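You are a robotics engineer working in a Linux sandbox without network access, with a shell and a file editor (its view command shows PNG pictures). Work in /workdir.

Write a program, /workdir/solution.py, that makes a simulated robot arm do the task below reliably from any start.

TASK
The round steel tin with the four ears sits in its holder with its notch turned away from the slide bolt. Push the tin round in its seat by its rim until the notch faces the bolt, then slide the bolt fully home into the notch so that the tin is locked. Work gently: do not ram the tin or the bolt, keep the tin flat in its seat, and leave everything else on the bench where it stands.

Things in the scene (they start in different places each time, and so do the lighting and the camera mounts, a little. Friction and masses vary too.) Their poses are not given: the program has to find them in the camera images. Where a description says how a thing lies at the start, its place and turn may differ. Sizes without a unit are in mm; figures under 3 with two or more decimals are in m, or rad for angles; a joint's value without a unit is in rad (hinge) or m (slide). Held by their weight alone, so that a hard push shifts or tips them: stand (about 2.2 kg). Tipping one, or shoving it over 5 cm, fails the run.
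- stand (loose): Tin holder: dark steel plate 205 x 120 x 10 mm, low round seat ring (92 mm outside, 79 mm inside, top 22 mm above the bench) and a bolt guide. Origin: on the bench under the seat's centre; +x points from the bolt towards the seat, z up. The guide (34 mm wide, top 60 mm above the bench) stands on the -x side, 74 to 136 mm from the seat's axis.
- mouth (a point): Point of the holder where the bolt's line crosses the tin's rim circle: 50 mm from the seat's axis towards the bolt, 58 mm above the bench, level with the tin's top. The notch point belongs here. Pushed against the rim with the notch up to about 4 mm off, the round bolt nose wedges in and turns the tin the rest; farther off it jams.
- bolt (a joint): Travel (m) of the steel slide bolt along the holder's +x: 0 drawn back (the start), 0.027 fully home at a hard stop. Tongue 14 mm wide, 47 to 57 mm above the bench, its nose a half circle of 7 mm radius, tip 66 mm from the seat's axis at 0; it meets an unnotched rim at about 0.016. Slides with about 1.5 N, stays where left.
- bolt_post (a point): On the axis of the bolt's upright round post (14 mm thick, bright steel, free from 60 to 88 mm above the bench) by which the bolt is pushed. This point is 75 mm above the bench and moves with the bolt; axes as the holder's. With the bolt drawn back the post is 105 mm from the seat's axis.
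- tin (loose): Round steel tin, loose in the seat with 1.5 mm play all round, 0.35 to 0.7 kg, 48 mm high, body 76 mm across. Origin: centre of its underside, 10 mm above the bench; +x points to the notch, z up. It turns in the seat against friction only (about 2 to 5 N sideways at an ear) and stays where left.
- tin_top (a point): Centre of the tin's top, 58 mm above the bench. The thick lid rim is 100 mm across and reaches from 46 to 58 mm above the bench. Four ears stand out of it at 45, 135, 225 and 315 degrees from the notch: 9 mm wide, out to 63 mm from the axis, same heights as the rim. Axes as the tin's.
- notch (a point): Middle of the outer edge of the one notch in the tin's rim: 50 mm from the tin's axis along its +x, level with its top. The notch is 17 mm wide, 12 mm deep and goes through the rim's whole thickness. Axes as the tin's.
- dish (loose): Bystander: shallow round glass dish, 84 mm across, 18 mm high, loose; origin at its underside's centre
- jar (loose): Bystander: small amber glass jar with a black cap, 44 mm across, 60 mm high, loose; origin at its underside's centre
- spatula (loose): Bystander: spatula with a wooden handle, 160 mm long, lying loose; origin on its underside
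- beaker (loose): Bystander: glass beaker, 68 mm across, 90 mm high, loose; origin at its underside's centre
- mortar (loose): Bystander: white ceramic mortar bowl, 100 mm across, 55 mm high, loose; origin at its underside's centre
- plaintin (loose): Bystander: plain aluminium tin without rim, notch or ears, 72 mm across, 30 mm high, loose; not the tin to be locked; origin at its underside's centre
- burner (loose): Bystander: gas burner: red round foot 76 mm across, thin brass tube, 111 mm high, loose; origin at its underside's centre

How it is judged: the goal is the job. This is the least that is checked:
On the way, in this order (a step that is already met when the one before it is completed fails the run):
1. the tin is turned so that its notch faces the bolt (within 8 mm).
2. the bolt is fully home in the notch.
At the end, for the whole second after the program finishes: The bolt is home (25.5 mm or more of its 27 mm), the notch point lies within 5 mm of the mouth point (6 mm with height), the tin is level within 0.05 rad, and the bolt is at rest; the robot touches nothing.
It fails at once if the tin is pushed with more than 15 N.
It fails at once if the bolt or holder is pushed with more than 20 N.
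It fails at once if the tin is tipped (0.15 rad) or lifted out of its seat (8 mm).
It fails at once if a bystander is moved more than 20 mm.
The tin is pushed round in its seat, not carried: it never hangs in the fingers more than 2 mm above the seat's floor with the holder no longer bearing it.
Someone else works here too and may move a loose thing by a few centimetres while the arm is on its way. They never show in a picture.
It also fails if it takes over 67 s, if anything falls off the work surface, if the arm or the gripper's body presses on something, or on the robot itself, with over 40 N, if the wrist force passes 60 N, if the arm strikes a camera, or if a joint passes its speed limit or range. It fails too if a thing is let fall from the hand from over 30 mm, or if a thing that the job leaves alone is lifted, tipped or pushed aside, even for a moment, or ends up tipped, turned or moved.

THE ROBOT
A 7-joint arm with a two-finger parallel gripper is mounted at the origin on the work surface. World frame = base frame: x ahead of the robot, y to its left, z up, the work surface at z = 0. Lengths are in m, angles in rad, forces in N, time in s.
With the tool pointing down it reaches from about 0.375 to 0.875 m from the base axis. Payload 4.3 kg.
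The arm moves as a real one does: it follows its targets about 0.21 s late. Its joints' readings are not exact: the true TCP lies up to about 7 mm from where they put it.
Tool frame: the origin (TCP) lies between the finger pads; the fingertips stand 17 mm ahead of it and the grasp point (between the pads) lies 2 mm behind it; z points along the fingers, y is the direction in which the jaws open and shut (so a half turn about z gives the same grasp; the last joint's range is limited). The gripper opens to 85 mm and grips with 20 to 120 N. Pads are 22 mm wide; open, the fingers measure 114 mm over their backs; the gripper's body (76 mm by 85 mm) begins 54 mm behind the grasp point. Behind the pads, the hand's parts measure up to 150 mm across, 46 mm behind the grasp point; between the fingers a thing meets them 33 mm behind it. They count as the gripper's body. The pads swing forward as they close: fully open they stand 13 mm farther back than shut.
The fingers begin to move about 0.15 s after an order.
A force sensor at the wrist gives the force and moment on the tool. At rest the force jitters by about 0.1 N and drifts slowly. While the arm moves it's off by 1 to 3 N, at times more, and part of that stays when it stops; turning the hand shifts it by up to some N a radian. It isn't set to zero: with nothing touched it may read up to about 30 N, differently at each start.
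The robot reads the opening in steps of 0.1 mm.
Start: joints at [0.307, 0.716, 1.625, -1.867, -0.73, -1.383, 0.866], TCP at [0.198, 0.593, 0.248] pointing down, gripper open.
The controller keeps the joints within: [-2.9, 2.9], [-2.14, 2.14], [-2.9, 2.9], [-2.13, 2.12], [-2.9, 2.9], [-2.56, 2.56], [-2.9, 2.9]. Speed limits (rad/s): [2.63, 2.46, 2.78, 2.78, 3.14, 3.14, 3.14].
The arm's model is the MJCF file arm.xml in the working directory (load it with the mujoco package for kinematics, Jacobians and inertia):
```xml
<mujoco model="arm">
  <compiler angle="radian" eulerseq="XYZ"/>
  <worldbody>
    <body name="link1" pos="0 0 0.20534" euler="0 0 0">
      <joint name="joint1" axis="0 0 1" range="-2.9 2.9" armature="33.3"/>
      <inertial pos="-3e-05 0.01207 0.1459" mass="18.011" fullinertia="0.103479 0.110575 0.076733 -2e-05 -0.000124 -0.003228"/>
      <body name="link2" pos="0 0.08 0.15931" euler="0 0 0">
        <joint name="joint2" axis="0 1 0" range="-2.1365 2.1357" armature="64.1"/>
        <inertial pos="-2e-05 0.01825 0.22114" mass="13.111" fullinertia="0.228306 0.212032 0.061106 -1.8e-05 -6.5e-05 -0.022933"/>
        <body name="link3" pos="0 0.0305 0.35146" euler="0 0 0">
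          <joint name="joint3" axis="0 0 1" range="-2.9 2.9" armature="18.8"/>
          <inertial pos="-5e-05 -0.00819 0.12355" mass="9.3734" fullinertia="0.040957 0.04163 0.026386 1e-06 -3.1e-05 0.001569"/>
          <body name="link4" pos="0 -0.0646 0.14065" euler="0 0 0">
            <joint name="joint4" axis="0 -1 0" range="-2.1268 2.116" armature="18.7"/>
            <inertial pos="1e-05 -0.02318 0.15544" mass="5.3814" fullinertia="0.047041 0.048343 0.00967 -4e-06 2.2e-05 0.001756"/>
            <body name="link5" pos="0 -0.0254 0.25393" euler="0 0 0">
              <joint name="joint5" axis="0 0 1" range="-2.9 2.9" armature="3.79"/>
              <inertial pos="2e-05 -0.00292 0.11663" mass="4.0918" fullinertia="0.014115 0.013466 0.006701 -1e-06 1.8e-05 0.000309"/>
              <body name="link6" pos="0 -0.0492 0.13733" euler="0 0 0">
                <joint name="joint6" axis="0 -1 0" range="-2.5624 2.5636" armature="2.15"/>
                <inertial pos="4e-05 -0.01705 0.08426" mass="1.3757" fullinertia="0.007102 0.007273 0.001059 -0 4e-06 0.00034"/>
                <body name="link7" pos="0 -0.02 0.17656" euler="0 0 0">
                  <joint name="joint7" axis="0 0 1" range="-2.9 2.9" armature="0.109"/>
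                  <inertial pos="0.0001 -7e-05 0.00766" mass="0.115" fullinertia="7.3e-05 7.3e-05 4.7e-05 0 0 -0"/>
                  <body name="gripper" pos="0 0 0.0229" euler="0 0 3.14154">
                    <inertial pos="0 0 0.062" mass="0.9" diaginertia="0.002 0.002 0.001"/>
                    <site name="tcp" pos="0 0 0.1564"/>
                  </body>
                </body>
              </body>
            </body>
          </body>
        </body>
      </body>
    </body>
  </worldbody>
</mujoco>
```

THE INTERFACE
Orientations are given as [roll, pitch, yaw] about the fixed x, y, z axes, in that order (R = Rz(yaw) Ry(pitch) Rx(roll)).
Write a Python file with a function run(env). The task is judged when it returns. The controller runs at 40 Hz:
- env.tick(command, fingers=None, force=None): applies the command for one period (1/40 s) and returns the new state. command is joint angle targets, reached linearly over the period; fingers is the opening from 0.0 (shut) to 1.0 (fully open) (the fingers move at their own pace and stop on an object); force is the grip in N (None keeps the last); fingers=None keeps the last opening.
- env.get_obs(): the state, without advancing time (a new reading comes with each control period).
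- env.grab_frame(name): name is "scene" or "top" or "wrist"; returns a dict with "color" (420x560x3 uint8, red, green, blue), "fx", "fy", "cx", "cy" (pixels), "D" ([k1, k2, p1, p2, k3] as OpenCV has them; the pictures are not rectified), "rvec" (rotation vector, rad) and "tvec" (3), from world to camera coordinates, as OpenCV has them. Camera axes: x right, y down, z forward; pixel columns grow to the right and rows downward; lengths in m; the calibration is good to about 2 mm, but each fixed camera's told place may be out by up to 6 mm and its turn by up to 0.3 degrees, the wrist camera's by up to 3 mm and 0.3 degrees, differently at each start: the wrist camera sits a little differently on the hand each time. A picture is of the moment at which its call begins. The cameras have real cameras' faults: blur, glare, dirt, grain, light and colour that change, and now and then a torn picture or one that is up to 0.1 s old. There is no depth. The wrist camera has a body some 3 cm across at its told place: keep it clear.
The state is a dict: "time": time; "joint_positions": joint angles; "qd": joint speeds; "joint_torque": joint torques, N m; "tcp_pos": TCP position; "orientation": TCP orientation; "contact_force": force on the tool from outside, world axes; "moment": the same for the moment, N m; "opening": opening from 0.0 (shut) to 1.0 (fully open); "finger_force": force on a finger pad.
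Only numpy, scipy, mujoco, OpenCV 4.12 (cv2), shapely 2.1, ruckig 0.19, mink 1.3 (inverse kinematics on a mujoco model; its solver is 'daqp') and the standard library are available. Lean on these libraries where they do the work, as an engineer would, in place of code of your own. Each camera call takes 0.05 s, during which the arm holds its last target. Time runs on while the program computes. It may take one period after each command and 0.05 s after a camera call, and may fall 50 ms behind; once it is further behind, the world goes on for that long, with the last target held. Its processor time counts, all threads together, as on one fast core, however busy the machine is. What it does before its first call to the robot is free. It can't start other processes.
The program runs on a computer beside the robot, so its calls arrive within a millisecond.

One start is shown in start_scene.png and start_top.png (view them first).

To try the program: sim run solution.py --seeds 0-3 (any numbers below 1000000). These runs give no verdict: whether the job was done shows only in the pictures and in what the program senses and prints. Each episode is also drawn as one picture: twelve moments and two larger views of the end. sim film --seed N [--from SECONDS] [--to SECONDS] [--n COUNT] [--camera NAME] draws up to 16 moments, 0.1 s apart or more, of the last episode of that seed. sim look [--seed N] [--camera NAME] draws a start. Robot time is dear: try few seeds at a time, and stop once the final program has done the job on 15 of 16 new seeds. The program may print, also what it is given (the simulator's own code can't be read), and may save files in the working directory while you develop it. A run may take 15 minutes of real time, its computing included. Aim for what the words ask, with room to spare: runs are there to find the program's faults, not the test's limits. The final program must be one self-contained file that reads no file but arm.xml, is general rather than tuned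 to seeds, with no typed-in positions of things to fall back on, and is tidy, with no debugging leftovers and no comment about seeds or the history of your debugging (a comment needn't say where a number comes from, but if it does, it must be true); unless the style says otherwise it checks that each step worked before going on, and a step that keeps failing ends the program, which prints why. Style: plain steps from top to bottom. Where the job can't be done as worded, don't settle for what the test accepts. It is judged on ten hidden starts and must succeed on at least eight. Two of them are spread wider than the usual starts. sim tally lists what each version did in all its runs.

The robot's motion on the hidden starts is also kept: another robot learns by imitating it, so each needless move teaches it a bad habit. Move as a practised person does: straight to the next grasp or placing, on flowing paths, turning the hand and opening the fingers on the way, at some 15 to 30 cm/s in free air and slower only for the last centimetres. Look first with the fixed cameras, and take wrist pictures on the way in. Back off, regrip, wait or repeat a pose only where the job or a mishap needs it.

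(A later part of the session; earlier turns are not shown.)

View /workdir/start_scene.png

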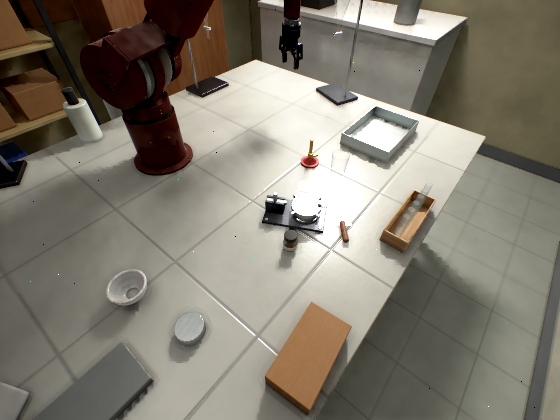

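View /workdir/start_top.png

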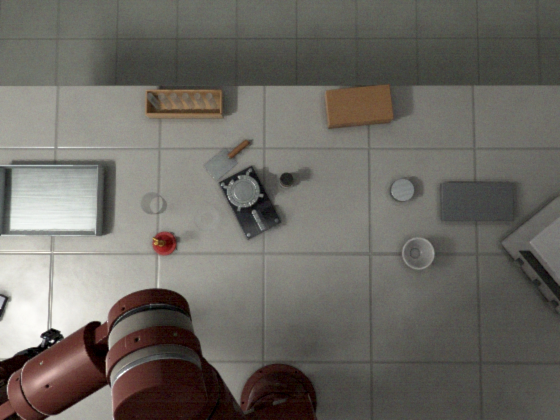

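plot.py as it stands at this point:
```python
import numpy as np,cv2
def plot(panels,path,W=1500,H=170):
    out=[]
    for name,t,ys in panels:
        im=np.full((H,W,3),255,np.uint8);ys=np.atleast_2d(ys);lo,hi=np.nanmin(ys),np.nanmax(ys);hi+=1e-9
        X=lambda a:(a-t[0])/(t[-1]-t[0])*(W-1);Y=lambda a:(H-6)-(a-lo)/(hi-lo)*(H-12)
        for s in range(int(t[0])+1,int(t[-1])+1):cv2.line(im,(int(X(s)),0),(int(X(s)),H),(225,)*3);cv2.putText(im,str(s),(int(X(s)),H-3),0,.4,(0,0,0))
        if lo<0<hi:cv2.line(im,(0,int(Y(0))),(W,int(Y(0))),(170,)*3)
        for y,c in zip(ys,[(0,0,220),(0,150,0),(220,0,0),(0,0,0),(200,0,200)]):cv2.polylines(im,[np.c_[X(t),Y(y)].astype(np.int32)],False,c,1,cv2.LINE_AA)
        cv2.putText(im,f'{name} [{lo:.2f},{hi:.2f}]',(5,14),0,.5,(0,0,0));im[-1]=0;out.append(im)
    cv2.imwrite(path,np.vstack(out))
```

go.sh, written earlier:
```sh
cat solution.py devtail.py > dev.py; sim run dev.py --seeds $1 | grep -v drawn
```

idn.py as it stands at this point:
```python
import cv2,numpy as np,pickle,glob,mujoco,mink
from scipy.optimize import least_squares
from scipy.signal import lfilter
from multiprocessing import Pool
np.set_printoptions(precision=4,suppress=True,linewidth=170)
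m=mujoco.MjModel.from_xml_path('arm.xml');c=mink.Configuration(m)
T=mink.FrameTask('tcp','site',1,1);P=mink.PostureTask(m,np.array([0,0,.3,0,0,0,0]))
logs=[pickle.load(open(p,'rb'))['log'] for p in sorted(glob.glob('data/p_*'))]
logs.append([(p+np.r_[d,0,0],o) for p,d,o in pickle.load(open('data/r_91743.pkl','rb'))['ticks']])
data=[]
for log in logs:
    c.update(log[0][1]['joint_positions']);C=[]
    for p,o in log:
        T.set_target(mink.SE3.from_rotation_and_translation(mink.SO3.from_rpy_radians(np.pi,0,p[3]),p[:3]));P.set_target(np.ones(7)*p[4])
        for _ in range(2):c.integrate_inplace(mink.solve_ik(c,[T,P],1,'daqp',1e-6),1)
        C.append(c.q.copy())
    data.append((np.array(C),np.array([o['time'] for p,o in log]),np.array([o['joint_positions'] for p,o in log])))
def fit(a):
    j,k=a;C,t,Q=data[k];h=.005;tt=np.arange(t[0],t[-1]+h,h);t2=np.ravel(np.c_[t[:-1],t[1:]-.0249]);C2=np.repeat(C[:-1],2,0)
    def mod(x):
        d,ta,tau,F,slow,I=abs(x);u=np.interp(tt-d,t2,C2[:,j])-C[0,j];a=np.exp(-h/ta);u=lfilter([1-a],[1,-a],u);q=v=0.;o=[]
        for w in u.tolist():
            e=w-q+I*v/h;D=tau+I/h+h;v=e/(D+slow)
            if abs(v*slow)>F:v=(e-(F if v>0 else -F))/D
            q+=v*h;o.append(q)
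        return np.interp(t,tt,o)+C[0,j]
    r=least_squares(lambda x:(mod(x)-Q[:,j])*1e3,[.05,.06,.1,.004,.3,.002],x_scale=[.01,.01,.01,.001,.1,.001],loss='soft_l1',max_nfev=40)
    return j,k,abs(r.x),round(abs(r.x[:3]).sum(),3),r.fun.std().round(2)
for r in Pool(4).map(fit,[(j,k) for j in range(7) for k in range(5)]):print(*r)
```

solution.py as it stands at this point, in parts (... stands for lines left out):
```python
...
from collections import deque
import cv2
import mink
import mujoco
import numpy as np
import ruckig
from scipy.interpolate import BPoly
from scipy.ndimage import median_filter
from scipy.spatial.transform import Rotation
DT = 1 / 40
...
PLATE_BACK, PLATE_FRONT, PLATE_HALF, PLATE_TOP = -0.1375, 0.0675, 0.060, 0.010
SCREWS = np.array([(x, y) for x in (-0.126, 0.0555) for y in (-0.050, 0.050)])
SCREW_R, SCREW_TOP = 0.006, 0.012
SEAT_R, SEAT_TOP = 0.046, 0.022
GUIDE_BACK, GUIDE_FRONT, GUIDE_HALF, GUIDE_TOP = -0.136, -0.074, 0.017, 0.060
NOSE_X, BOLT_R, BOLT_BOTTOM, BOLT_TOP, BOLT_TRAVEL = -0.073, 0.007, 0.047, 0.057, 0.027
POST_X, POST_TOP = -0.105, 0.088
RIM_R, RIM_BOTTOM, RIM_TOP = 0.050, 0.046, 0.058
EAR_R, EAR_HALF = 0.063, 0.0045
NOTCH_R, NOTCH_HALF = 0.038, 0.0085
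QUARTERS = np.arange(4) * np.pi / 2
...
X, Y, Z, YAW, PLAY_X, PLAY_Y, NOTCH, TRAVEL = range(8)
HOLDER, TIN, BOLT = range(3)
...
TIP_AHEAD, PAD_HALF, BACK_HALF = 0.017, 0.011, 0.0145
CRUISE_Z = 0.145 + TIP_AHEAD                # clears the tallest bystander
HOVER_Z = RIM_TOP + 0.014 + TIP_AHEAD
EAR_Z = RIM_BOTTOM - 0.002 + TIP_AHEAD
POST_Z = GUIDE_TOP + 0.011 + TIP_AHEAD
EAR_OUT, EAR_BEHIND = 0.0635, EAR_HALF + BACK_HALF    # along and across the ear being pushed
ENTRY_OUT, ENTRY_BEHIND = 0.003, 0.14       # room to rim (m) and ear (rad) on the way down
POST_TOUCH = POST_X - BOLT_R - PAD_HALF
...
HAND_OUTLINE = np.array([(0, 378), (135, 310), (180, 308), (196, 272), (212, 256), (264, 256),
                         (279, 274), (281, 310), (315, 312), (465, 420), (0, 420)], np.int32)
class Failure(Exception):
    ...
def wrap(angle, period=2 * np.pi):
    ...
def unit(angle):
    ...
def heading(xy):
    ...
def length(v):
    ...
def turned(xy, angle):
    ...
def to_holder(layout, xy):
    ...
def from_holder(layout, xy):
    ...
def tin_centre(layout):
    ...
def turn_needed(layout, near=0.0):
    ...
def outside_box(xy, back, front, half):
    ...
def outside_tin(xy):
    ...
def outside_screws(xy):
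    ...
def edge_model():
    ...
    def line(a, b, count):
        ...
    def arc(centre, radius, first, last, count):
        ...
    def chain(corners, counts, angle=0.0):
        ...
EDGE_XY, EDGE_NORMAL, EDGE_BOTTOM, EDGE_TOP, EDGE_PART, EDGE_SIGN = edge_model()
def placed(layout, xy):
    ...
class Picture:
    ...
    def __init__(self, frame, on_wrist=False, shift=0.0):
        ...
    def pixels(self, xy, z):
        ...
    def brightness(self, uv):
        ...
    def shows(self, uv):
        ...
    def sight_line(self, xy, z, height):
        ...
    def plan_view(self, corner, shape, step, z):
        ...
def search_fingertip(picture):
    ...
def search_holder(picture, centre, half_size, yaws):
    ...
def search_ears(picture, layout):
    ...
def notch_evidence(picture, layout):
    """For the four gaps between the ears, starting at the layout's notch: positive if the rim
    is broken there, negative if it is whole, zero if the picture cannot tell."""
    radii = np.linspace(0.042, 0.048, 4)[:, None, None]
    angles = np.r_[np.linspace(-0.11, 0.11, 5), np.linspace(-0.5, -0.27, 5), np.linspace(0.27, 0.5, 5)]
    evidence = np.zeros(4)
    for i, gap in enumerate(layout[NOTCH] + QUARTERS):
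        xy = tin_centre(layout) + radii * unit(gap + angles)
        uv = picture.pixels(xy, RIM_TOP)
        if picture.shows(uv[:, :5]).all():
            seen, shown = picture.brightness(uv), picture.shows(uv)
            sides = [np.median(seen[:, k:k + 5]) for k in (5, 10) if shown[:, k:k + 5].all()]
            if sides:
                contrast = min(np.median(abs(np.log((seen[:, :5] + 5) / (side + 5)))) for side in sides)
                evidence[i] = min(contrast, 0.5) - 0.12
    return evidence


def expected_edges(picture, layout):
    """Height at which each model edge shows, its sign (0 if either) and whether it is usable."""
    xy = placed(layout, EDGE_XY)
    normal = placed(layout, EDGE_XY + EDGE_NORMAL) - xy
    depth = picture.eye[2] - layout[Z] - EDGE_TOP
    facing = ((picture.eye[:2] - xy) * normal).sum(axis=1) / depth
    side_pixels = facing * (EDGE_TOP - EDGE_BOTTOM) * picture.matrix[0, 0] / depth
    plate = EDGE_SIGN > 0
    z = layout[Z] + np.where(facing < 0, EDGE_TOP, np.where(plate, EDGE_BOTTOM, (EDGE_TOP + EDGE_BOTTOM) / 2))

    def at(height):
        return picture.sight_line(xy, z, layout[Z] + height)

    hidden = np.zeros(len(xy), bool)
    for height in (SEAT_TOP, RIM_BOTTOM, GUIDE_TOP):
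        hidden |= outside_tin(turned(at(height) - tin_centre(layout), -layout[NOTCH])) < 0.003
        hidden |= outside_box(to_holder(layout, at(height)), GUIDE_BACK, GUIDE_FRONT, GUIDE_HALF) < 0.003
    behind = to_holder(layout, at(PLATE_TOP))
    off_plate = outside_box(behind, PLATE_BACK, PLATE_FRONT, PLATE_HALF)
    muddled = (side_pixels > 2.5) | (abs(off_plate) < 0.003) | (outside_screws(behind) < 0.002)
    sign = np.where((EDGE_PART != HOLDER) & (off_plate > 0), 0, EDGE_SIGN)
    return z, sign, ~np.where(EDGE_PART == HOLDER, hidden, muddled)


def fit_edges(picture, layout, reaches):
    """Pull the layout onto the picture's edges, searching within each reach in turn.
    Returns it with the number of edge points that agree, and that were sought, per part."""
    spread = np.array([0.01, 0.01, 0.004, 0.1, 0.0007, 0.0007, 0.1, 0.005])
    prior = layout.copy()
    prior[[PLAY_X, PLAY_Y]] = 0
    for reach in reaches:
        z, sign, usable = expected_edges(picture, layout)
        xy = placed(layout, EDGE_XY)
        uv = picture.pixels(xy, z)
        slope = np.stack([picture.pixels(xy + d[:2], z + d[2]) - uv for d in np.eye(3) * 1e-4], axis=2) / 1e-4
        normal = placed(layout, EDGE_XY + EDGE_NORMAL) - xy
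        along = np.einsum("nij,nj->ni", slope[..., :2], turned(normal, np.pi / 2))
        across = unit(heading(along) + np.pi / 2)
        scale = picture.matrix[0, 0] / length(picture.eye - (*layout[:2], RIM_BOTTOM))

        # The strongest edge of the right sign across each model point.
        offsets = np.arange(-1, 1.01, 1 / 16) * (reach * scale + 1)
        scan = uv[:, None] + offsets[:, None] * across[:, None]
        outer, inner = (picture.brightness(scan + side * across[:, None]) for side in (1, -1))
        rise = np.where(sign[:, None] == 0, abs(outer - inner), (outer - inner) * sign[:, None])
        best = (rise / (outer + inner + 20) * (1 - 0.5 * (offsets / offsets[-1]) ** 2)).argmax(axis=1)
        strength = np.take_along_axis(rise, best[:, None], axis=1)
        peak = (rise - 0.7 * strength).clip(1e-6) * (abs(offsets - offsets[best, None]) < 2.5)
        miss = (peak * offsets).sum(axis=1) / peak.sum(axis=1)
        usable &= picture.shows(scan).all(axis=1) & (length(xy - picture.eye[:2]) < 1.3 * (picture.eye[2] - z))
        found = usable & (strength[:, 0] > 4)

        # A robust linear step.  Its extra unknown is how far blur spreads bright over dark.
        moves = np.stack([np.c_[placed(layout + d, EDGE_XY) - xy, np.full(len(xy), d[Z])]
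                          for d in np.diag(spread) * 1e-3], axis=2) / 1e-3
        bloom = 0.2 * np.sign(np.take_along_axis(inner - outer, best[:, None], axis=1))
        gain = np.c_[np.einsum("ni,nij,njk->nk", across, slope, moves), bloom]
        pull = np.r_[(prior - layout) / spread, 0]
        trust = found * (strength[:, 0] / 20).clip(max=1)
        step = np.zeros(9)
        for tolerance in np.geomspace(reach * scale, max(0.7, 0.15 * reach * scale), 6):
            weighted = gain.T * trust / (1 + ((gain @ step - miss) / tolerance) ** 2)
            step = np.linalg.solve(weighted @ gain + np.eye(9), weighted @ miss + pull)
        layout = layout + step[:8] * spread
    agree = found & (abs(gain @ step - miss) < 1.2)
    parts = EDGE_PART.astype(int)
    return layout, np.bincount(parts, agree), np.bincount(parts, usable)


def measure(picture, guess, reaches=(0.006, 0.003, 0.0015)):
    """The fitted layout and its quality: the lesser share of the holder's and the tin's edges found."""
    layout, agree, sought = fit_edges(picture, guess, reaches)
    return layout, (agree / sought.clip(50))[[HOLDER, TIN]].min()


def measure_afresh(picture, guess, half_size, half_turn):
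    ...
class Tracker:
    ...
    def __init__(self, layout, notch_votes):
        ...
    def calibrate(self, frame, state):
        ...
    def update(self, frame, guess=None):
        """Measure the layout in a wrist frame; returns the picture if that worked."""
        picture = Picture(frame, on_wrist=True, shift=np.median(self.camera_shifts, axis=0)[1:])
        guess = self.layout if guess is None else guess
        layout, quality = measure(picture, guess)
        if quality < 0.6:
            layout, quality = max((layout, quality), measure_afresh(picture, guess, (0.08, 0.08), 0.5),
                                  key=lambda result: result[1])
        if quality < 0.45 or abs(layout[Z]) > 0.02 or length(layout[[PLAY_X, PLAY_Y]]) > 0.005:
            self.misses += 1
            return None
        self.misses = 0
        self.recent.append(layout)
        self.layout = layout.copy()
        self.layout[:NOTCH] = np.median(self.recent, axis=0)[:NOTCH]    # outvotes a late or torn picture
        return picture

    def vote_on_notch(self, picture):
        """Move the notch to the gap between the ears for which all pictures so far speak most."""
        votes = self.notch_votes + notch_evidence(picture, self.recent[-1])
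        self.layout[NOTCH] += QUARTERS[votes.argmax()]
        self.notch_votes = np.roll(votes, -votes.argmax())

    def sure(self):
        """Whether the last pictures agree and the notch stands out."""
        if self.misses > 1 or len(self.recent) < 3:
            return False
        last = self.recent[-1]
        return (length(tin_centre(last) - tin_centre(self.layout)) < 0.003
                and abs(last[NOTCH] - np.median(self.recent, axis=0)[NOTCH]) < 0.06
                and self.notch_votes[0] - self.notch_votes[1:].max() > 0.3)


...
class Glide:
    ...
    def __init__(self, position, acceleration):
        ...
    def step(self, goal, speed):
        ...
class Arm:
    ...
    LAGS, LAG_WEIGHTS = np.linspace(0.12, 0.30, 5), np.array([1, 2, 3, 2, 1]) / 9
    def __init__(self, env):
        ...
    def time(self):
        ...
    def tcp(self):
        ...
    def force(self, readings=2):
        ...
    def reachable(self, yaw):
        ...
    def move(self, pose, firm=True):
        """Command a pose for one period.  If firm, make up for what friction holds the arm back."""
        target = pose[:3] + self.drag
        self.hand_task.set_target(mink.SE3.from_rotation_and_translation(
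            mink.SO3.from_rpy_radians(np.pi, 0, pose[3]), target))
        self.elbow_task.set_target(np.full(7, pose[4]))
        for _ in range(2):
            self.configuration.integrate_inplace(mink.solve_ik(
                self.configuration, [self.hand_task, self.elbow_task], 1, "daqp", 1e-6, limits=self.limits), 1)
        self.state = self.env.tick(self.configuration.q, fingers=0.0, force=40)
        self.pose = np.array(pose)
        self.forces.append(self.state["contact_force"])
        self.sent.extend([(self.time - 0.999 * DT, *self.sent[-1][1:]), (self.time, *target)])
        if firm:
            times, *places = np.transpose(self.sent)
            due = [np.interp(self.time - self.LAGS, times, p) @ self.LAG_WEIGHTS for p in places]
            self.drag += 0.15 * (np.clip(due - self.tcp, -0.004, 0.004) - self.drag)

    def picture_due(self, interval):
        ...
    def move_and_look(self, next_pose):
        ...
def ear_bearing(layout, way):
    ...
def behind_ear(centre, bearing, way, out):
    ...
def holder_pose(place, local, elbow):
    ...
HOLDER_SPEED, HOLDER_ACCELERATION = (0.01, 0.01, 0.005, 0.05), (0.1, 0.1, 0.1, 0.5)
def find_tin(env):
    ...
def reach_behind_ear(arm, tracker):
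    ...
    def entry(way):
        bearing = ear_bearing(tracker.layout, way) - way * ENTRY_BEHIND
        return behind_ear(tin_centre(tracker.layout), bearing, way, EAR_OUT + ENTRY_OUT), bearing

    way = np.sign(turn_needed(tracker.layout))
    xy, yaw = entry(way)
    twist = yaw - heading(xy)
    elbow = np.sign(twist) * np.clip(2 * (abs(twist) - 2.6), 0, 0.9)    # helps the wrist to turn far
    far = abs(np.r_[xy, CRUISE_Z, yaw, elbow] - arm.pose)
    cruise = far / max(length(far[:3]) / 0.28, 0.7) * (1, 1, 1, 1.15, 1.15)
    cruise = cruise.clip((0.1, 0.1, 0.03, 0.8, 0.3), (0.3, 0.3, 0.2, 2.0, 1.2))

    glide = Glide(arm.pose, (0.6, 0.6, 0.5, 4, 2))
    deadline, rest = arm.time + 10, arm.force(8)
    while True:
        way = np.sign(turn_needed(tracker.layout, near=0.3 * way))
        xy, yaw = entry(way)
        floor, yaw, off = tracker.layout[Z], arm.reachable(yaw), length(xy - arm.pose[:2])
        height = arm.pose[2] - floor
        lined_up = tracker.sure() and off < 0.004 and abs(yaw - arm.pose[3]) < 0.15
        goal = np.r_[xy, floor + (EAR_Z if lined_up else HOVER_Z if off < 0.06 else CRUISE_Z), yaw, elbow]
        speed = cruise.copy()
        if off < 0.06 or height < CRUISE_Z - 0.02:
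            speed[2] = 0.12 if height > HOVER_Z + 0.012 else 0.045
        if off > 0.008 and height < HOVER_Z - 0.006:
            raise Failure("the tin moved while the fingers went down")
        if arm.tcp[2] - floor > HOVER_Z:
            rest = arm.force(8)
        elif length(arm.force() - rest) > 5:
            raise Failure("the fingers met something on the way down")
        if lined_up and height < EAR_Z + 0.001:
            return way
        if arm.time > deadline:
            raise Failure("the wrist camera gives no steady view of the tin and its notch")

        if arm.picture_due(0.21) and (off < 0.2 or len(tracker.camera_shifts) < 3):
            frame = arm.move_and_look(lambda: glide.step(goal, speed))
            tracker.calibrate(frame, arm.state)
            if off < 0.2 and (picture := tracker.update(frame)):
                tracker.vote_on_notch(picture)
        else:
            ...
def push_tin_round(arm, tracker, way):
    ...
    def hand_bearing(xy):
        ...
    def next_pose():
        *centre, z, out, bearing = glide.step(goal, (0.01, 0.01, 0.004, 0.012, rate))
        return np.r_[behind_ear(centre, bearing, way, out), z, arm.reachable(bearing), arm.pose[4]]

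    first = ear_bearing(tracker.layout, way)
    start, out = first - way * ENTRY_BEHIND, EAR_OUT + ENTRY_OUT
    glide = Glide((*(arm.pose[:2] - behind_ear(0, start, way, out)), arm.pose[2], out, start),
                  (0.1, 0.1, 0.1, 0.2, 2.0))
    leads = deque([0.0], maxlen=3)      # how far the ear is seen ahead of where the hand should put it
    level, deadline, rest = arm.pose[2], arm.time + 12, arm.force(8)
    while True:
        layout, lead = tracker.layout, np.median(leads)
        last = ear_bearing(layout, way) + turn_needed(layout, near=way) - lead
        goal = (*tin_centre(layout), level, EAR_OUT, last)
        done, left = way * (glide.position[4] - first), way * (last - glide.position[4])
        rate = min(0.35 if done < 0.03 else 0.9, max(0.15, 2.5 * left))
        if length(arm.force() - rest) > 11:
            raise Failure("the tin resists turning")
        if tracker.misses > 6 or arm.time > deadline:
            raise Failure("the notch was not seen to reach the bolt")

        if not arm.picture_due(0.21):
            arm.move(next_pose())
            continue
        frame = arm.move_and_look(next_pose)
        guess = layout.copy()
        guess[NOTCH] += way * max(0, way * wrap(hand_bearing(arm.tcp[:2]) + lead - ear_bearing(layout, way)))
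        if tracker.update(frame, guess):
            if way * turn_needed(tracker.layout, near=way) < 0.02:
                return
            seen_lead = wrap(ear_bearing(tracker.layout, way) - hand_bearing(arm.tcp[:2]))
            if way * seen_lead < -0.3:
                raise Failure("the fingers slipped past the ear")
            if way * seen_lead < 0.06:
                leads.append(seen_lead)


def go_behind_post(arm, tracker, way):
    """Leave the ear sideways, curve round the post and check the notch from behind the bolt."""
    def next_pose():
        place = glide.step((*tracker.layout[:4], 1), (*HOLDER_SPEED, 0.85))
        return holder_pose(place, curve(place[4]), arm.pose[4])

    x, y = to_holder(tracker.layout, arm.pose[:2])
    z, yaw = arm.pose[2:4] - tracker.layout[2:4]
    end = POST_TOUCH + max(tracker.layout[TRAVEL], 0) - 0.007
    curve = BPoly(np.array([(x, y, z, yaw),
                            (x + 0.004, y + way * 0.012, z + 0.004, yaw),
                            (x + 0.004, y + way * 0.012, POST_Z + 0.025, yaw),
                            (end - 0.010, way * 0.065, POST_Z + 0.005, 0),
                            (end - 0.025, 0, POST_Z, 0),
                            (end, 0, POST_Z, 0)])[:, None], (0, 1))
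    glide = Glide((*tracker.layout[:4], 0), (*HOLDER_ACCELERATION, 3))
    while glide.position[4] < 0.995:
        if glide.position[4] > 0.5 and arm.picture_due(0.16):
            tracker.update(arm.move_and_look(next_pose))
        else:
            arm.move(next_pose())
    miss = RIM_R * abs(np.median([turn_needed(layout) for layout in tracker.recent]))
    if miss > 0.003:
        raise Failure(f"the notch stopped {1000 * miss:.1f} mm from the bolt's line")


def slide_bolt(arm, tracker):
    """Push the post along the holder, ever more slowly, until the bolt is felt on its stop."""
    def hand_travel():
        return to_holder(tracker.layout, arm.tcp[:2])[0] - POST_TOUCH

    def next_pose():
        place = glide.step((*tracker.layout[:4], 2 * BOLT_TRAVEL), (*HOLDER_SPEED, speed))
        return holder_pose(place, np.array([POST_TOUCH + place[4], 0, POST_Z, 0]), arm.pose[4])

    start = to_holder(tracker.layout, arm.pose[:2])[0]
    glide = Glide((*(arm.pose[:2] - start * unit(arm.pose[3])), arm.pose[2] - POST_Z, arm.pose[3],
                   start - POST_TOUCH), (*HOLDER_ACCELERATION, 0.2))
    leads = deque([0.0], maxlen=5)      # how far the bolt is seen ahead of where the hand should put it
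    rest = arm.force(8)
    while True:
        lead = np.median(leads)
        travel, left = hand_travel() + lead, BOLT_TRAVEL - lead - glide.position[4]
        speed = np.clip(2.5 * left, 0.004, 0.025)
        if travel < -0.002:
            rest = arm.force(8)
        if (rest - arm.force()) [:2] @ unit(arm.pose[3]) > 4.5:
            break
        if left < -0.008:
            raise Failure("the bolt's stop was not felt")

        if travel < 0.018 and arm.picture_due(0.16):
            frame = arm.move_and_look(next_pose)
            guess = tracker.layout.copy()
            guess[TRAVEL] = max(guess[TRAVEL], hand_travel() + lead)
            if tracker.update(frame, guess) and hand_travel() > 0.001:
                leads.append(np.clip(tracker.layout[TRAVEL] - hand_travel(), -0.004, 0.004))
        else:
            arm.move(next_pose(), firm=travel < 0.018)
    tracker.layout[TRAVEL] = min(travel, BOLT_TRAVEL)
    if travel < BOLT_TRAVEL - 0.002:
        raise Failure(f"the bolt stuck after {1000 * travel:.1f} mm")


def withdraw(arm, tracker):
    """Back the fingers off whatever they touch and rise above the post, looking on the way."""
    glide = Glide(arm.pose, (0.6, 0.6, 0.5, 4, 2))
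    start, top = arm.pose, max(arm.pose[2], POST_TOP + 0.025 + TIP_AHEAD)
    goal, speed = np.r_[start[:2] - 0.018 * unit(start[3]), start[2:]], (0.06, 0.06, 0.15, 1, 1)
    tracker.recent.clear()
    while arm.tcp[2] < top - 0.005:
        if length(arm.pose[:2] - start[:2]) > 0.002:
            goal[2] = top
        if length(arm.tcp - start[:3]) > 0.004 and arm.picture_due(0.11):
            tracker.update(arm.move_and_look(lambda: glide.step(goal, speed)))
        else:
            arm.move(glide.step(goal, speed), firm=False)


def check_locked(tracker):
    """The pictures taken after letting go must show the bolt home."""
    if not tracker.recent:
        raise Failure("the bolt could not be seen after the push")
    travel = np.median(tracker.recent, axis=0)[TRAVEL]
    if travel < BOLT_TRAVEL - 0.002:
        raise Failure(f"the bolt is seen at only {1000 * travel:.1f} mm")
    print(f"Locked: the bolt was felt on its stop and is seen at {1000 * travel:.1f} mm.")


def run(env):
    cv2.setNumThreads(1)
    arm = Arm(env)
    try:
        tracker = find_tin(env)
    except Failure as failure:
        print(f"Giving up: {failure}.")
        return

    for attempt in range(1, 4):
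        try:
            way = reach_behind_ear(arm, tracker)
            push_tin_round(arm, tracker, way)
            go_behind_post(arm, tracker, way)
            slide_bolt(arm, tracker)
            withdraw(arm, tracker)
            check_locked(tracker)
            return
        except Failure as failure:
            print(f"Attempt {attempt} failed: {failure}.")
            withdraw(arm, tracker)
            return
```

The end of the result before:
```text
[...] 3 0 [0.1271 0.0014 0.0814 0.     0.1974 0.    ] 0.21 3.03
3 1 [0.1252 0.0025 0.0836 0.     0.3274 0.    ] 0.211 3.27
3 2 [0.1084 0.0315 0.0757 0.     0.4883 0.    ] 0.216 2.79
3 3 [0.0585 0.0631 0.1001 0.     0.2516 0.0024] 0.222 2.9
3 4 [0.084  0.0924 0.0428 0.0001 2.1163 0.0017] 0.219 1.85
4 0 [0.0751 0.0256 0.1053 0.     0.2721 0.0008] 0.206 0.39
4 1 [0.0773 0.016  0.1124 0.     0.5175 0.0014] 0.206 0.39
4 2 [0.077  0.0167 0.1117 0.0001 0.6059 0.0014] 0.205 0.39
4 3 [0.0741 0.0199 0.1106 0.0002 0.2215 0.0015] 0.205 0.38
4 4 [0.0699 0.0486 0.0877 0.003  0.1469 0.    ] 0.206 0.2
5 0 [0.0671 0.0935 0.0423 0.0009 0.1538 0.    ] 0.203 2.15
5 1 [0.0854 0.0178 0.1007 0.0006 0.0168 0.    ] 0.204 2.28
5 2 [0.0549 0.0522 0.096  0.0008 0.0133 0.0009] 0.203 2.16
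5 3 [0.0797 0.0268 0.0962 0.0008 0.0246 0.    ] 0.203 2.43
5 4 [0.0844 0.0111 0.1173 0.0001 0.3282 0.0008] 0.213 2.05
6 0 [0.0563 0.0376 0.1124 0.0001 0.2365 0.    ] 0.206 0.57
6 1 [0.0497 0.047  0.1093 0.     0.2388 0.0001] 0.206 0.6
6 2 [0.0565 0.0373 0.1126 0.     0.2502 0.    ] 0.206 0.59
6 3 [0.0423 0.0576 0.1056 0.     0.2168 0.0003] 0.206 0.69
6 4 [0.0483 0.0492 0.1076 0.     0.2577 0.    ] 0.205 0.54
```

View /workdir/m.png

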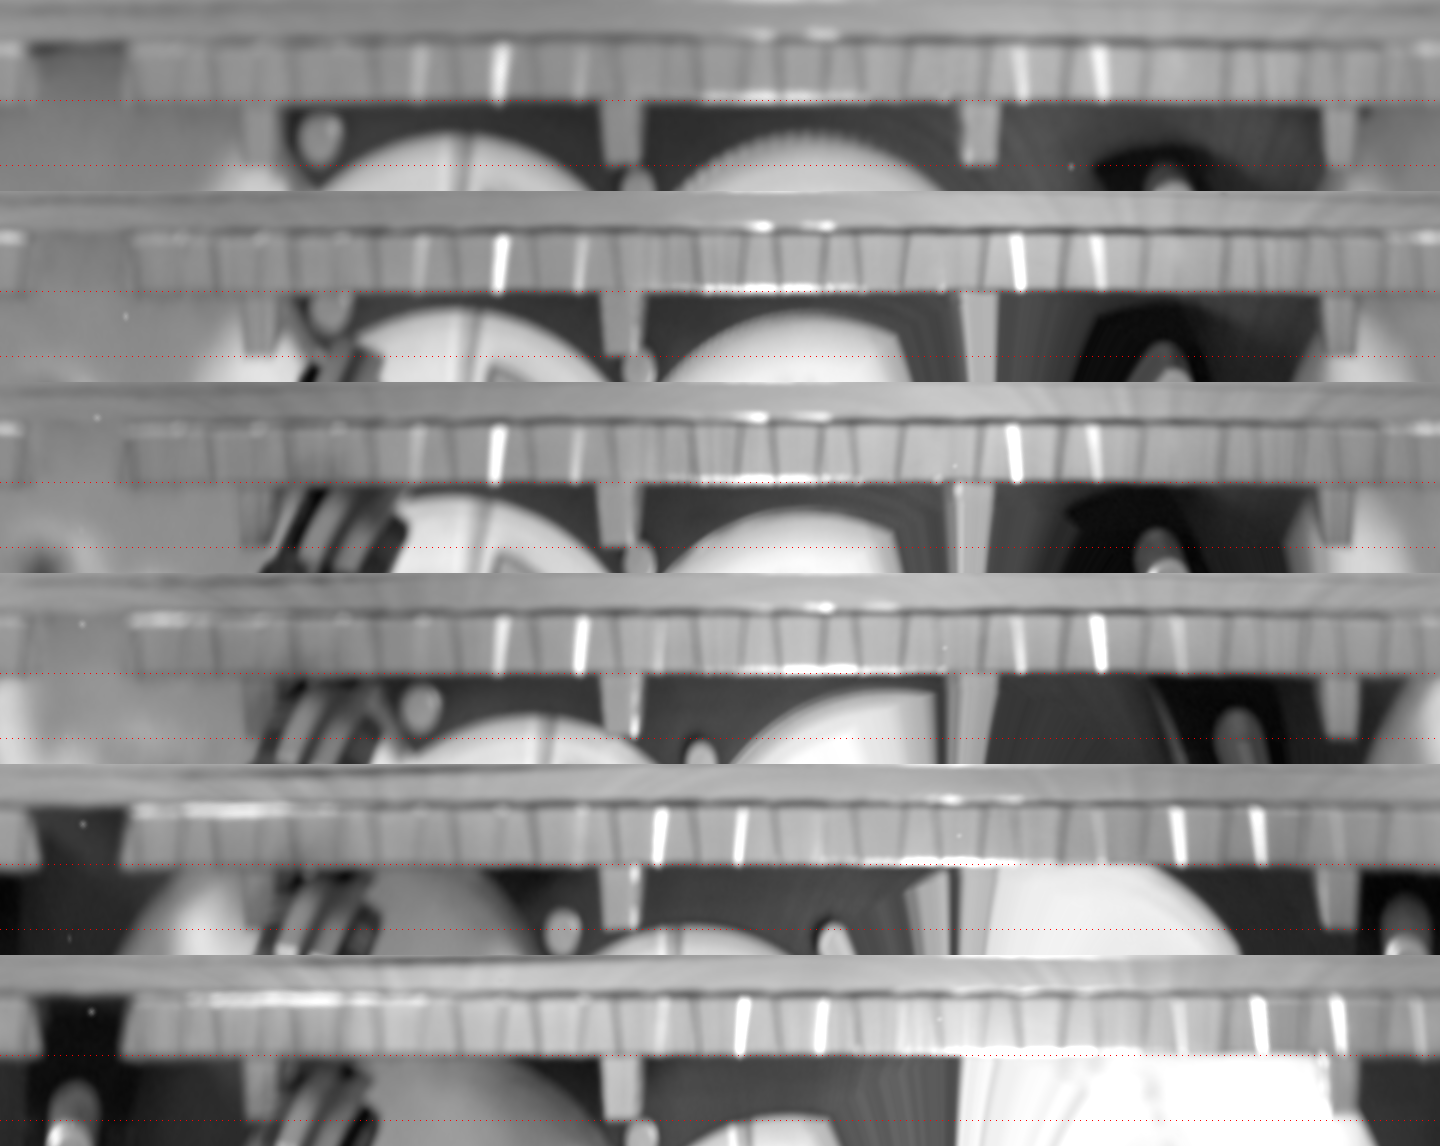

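```bash
cd /workdir; python - <<'E'
s=open('idn.py').read()
s=s[:s.index("    def mod(x):")]+'''    def mod(x):
        d,ta,b,Ti,v0=abs(x);u=np.interp(tt-d,t2,C2[:,j])-C[0,j];a=np.exp(-h/ta);u=lfilter([1-a],[1,-a],lfilter([1-a],[1,-a],u));p=z=0.;o=[]
        g=h/Ti/(1+(np.gradient(u)/h/v0)**2)
        for w,gg in zip(u.tolist(),g.tolist()):
            p=min(max(p,w-b),w+b);z+=gg*(w-p-z);o.append(p+z)
        return np.interp(t,tt,o)+C[0,j]
    late=t>4.2
    r=least_squares(lambda x:((mod(x)-Q[:,j])*1e3)[late],[.09,.06,.003,.3,.02],x_scale=[.01,.01,.001,.1,.01],loss='soft_l1',max_nfev=40)
    e0=(Q[:,j]-mod(np.array([.1,.055,0,1,1])))*1e3
    return j,k,abs(r.x),r.fun.std().round(2),e0[late].std().round(2),(f'j{j+1} log{k}',t[late],[e0[late],e0[late]+r.fun,np.clip(np.gradient(Q[:,j],t)[late]*30,-6,6)])
R=Pool(4).map(fit,[(j,k) for j in (0,1,3,5) for k in range(5)])
for r in R:print(*r[:-1])
from plot import plot
plot([r[-1] for r in R if r[1] in(1,4)],'m.png')
'''
open('idn2.py','w').write(s)
E
OMP_NUM_THREADS=1 python idn2.py
```

View /workdir/m.png

```text
0 0 [0.1144 0.0423 0.0027 0.1491 0.0012] 0.5 2.24
0 1 [0.0915 0.051  0.002  0.3594 0.0027] 1.23 2.49
0 2 [0.117  0.0403 0.0045 0.0029 0.    ] 0.4 1.0
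0 3 [0.1188 0.0427 0.0027 0.1379 0.0011] 0.62 2.88
0 4 [0.1037 0.066  0.0023 0.3705 0.0095] 1.17 2.85
1 0 [0.1626 0.0213 0.001  0.0023 0.0014] 1.16 1.7
1 1 [0.1685 0.0191 0.0009 0.0024 0.0008] 1.04 1.63
1 2 [0.1636 0.0209 0.0011 0.0024 0.0014] 1.15 1.68
1 3 [0.1618 0.0242 0.0008 0.0025 0.0006] 0.94 1.46
1 4 [0.1472 0.0277 0.0039 0.1773 7.6601] 0.97 1.74
3 0 [0.0987 0.0545 0.0054 0.1472 0.1269] 0.68 1.34
3 1 [0.0972 0.0534 0.0027 0.535  0.0748] 1.08 1.71
3 2 [0.0978 0.0551 0.0054 0.1412 0.1115] 0.7 1.35
3 3 [0.0974 0.0526 0.0022 0.6925 0.0539] 1.05 1.71
3 4 [0.0978 0.0568 0.0048 0.0747 0.0561] 0.9 1.99
5 0 [0.067  0.0664 0.0015 0.3929 0.0214] 1.04 1.69
5 1 [ 0.0499  0.0777  0.0054  0.1387 24.6338] 0.35 1.26
5 2 [ 0.05    0.0781  0.0056  0.1266 75.4656] 0.34 1.1
5 3 [0.0499 0.0776 0.0053 0.1456 3.9784] 0.33 1.29
5 4 [0.037  0.0847 0.0051 0.1369 0.0933] 0.92 2.19
scipy/optimize/_lsq/least_squares.py:235: RuntimeWarning: overflow encountered in square
  z = (f / f_scale) ** 2
scipy/optimize/_lsq/least_squares.py:235: RuntimeWarning: overflow encountered in square
  z = (f / f_scale) ** 2
/workdir/idn2.py:24: RuntimeWarning: overflow encountered in scalar multiply
  p=min(max(p,w-b),w+b);z+=gg*(w-p-z);o.append(p+z)
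/workdir/idn2.py:24: RuntimeWarning: invalid value encountered in scalar add
  p=min(max(p,w-b),w+b);z+=gg*(w-p-z);o.append(p+z)
scipy/optimize/_lsq/least_squares.py:235: RuntimeWarning: overflow encountered in square
  z = (f / f_scale) ** 2
```

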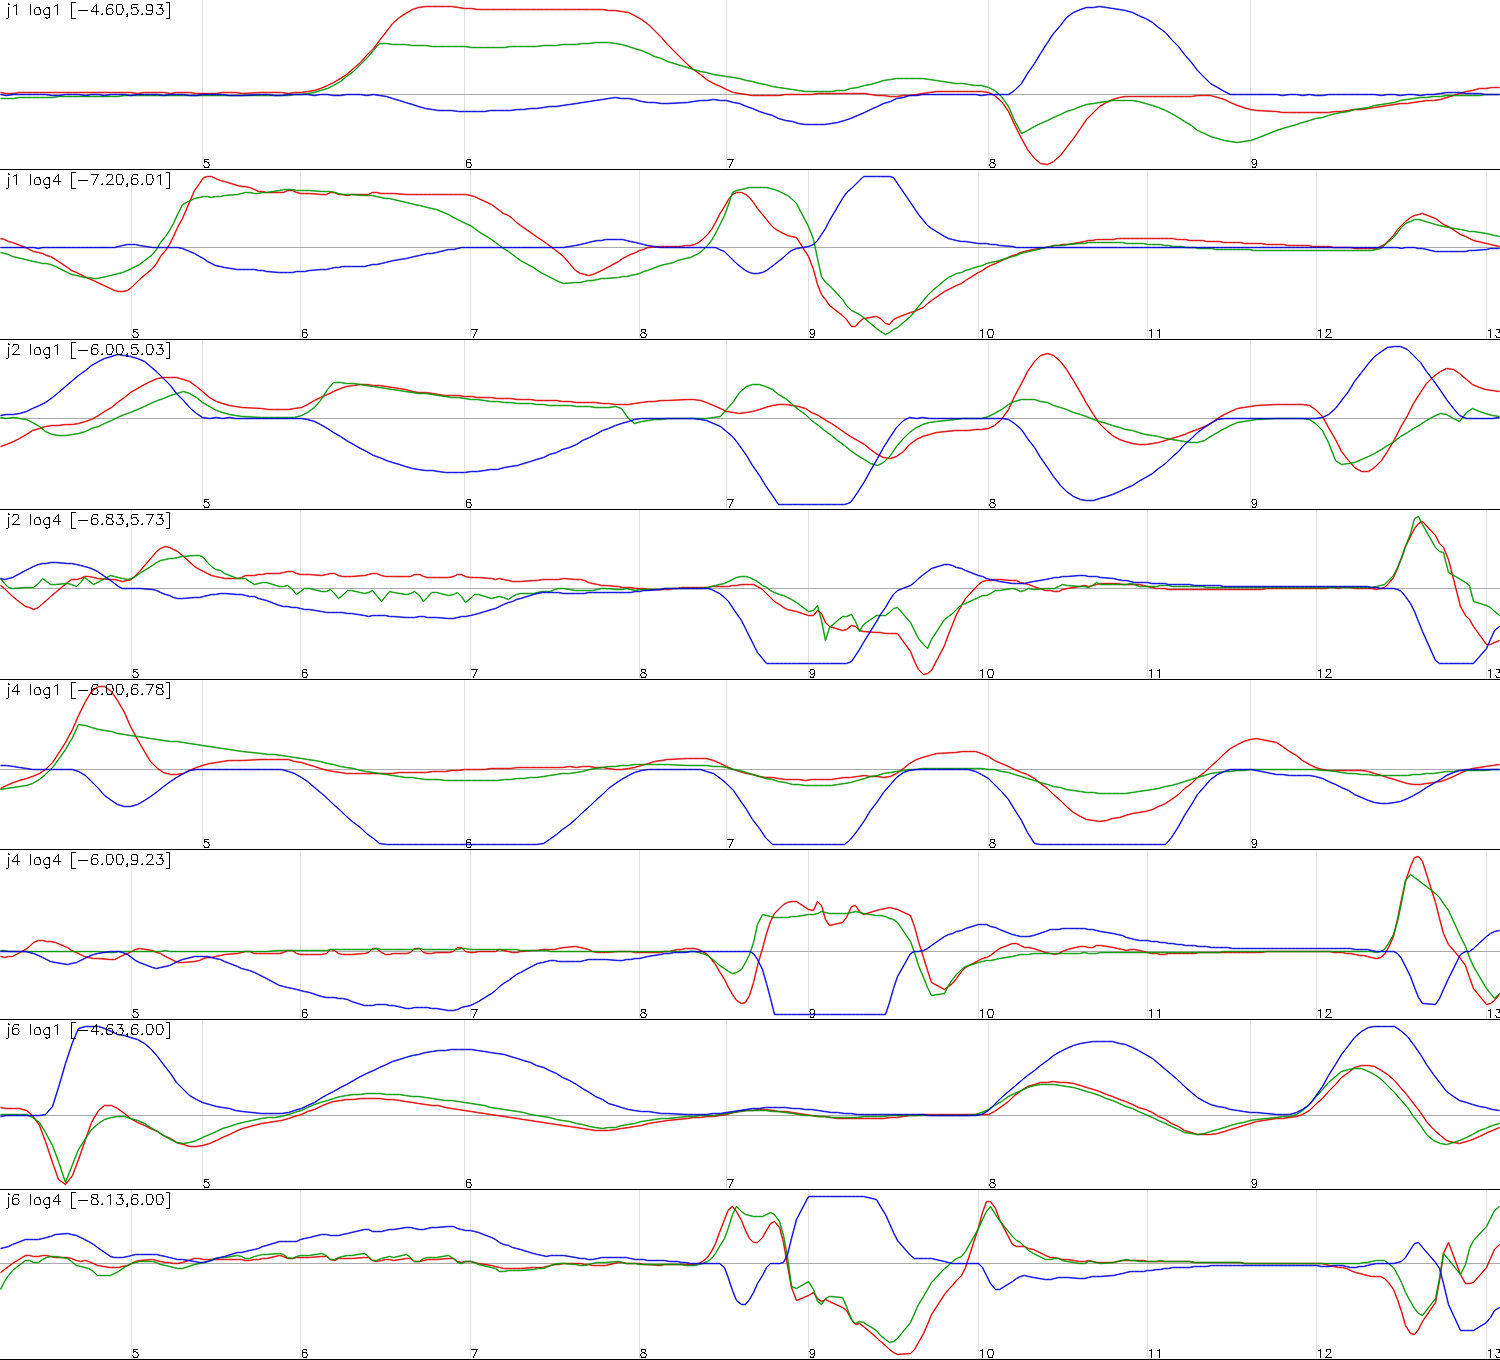

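```bash
cd /workdir; python - <<'E'
s=open('solution.py').read()
def rep(a,b):
    global s
    assert s.count(a)==1,a
    s=s.replace(a,b)
def between(a,b,new):
    global s
    i=s.index(a);j=s.index(b,i) if b else len(s);s=s[:i]+new+s[j:]
between("    radii = np.linspace(0.042","def expected_edges",'''    def patch(angle, inner, outer):
        xy = np.linspace(inner, outer, 4)[:, None, None] * unit(angle + np.linspace(-0.11, 0.11, 5))
        uv = picture.pixels(tin_centre(layout) + xy, layout[Z] + RIM_TOP)
        return np.log(picture.brightness(uv) + 5) if picture.shows(uv).all() else None

    evidence = np.zeros(4)
    for i, gap in enumerate(layout[NOTCH] + QUARTERS):
        middle, beyond = patch(gap, 0.042, 0.048), patch(gap, 0.052, 0.055)
        rim = [np.median(p) for side in (-0.39, 0.39) if (p := patch(gap + side, 0.042, 0.048)) is not None]
        if rim and middle is not None and beyond is not None:
            broken, background = (min(np.median(abs(p - steel)) for steel in rim) for p in (middle, beyond))
            if background > 0.2:
                evidence[i] = min(broken, 0.5) - 0.13
    return evidence


''')
between("    agree = found &","def measure(",'''    agree = found & (abs(gain @ step - miss) < max(1.2, 0.0008 * scale))
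    sought = agree | (usable & (sign != 0))     # steel need not stand out against the bench
    parts = EDGE_PART.astype(int)
    return layout, np.bincount(parts, agree), np.bincount(parts, sought)


''')
rep("sought.clip(50))","sought.clip((35, 50, 1)))")
rep("if quality < 0.45 or","if quality < 0.5 or")
rep('''        self.layout[NOTCH] += QUARTERS[votes.argmax()]
        self.notch_votes''','''        for layout in (self.layout, *self.recent):
            layout[NOTCH] += QUARTERS[votes.argmax()]
        self.notch_votes''')
rep("np.clip(due - self.tcp, -0.004, 0.004)","0.75 * np.clip(due - self.tcp, -0.004, 0.004)")
rep("if arm.picture_due(0.21) and (off","if arm.picture_due(0.16) and (off")
between("            if way * turn_needed(tracker.layout, near=way) < 0.02","def go_behind_post",'''            seen_lead = wrap(ear_bearing(tracker.layout, way) - hand_bearing(arm.tcp[:2]))
            if way * seen_lead < -0.35:
                raise Failure("the fingers slipped past the ear")
            if way * turn_needed(tracker.layout, near=way) < 0.02 and abs(seen_lead - leads[-1]) < 0.05:
                return
            if done > 0:
                leads.append(seen_lead)


''')
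rep("def go_behind_post(arm, tracker, way)","def go_behind_post(arm, tracker)")
rep("    end = POST_TOUCH + max(tracker.layout[TRAVEL], 0) - 0.007\n","    side, end = np.clip(y / RIM_R, -1, 1), POST_TOUCH - 0.005\n")
s=s.replace("y + way * 0.012","y + side * 0.012").replace("way * 0.065","side * 0.065")
between("            tracker.update(arm.move_and_look(next_pose))","def slide_bolt",'''            if picture := tracker.update(arm.move_and_look(next_pose)):
                tracker.vote_on_notch(picture)
        else:
            arm.move(next_pose())
    if tracker.misses > 2:
        raise Failure("the notch cannot be seen from behind the bolt")
    if tracker.notch_miss() > 0.003:
        raise Failure(f"the notch stopped {1000 * tracker.notch_miss():.1f} mm from the bolt's line")


''')
rep('''    def sure(self):''','''    def notch_miss(self):
        """How far along the rim the notch is from the mouth."""
        return RIM_R * abs(np.median([turn_needed(layout) for layout in self.recent or [self.layout]]))

    def sure(self):''')
between('''        if travel < -0.002:''','''        if left < -0.008''','''        if travel < 0.013:
            sliding = arm.force(8)
        pushed, extra = (np.array([rest, sliding]) - arm.force())[:, :2] @ unit(arm.pose[3])
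        if extra > 3 and travel > BOLT_TRAVEL - 0.003 or pushed > 8:
            break
''')
rep('''    rest = arm.force(8)
    while True:
        lead =''','''    rest = sliding = arm.force(8)
    while True:
        lead =''')
rep('''    if travel < BOLT_TRAVEL - 0.002:
        raise Failure(f"the bolt stuck''','''    if travel < BOLT_TRAVEL - 0.003:
        raise Failure(f"the bolt stuck''')
rep('''            if tracker.update(frame, guess) and hand_travel() > 0.001:
                leads.append(np.clip(tracker.layout[TRAVEL] - hand_travel(), -0.004, 0.004))''','''            if tracker.update(frame, guess) and travel > 0.001:
                if abs(seen_lead := tracker.layout[TRAVEL] - hand_travel()) < 0.004:
                    leads.append(seen_lead)''')
rep("while arm.tcp[2] < top - 0.005:","while length(glide.position[:3] - (*goal[:2], top)) > 1e-4:")
between("    for attempt in range(1, 4)",None,'''    for attempt in range(1, 4):
        try:
            if tracker.notch_miss() > 0.002:
                way = reach_behind_ear(arm, tracker)
                push_tin_round(arm, tracker, way)
            go_behind_post(arm, tracker)
            slide_bolt(arm, tracker)
            withdraw(arm, tracker)
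            check_locked(tracker)
            return
        except Failure as failure:
            print(f"Attempt {attempt} failed: {failure}.")
            withdraw(arm, tracker)
    print("Giving up: the tin was not seen locked after three attempts.")
''')
open('solution.py','w').write(s)
E
sh go.sh 0-2; sh go.sh 8;  sh go.sh 17
```

```text
seed 0: ran (14.12 s)
  peaks (forces smoothed over 0.04 s; joint_speed as a share of its limit): {'wrist_N': 8.48, 'joint_speed': 0.44}
  printed:
    Locked: the bolt was felt on its stop and is seen at 25.1 mm.
    key 76148 xy [ 0.566 -0.03 ] yaw -33 turn 117 votes [ 1.11  0.   -0.19 -0.16] miss 5 / 39 [('reach', 0.0), ('push_', 4.5), ('go_be', 8.3), ('slide', 9.8), ('withd', 12.0)]
seed 1: ran (14.6 s)
  peaks (forces smoothed over 0.04 s; joint_speed as a share of its limit): {'wrist_N': 6.45, 'joint_speed': 0.69}
  printed:
    Locked: the bolt was felt on its stop and is seen at 27.3 mm.
    key 50230 xy [0.651 0.035] yaw 31 turn -156 votes [ 1.11 -0.18 -0.17 -0.26] miss 4 / 41 [('reach', 0.0), ('push_', 4.0), ('go_be', 8.4), ('slide', 10.0), ('withd', 12.5)]
seed 2: ran (13.27 s)
  peaks (forces smoothed over 0.04 s; joint_speed as a share of its limit): {'wrist_N': 10.16, 'joint_speed': 0.46}
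  printed:
    Locked: the bolt was felt on its stop and is seen at 26.0 mm.
    key 84092 xy [0.613 0.032] yaw -28 turn -57 votes [ 1.11 -0.24 -0.2  -0.14] miss 0 / 35 [('reach', 0.0), ('push_', 4.4), ('go_be', 7.2), ('slide', 8.8), ('withd', 11.2)]
3 run
seed 8: ran (14.15 s)
  peaks (forces smoothed over 0.04 s; joint_speed as a share of its limit): {'wrist_N': 11.25, 'joint_speed': 0.69}
  printed:
    Locked: the bolt was felt on its stop and is seen at 25.7 mm.
    key 27670 xy [0.637 0.231] yaw 20 turn -145 votes [ 1.11 -0.21 -0.27 -0.3 ] miss 2 / 41 [('reach', 0.0), ('push_', 3.6), ('go_be', 8.1), ('slide', 9.6), ('withd', 12.0)]
1 run
seed 17: ran (15.55 s)
  peaks (forces smoothed over 0.04 s; joint_speed as a share of its limit): {'wrist_N': 7.44, 'joint_speed': 0.49}
  printed:
    Locked: the bolt was felt on its stop and is seen at 26.0 mm.
    key 89525 xy [ 0.621 -0.165] yaw -9 turn 150 votes [ 1.11  0.31  0.43 -0.04] miss 3 / 41 [('reach', 0.0), ('push_', 5.0), ('go_be', 9.4), ('slide', 10.9), ('withd', 13.4)]
1 run
```

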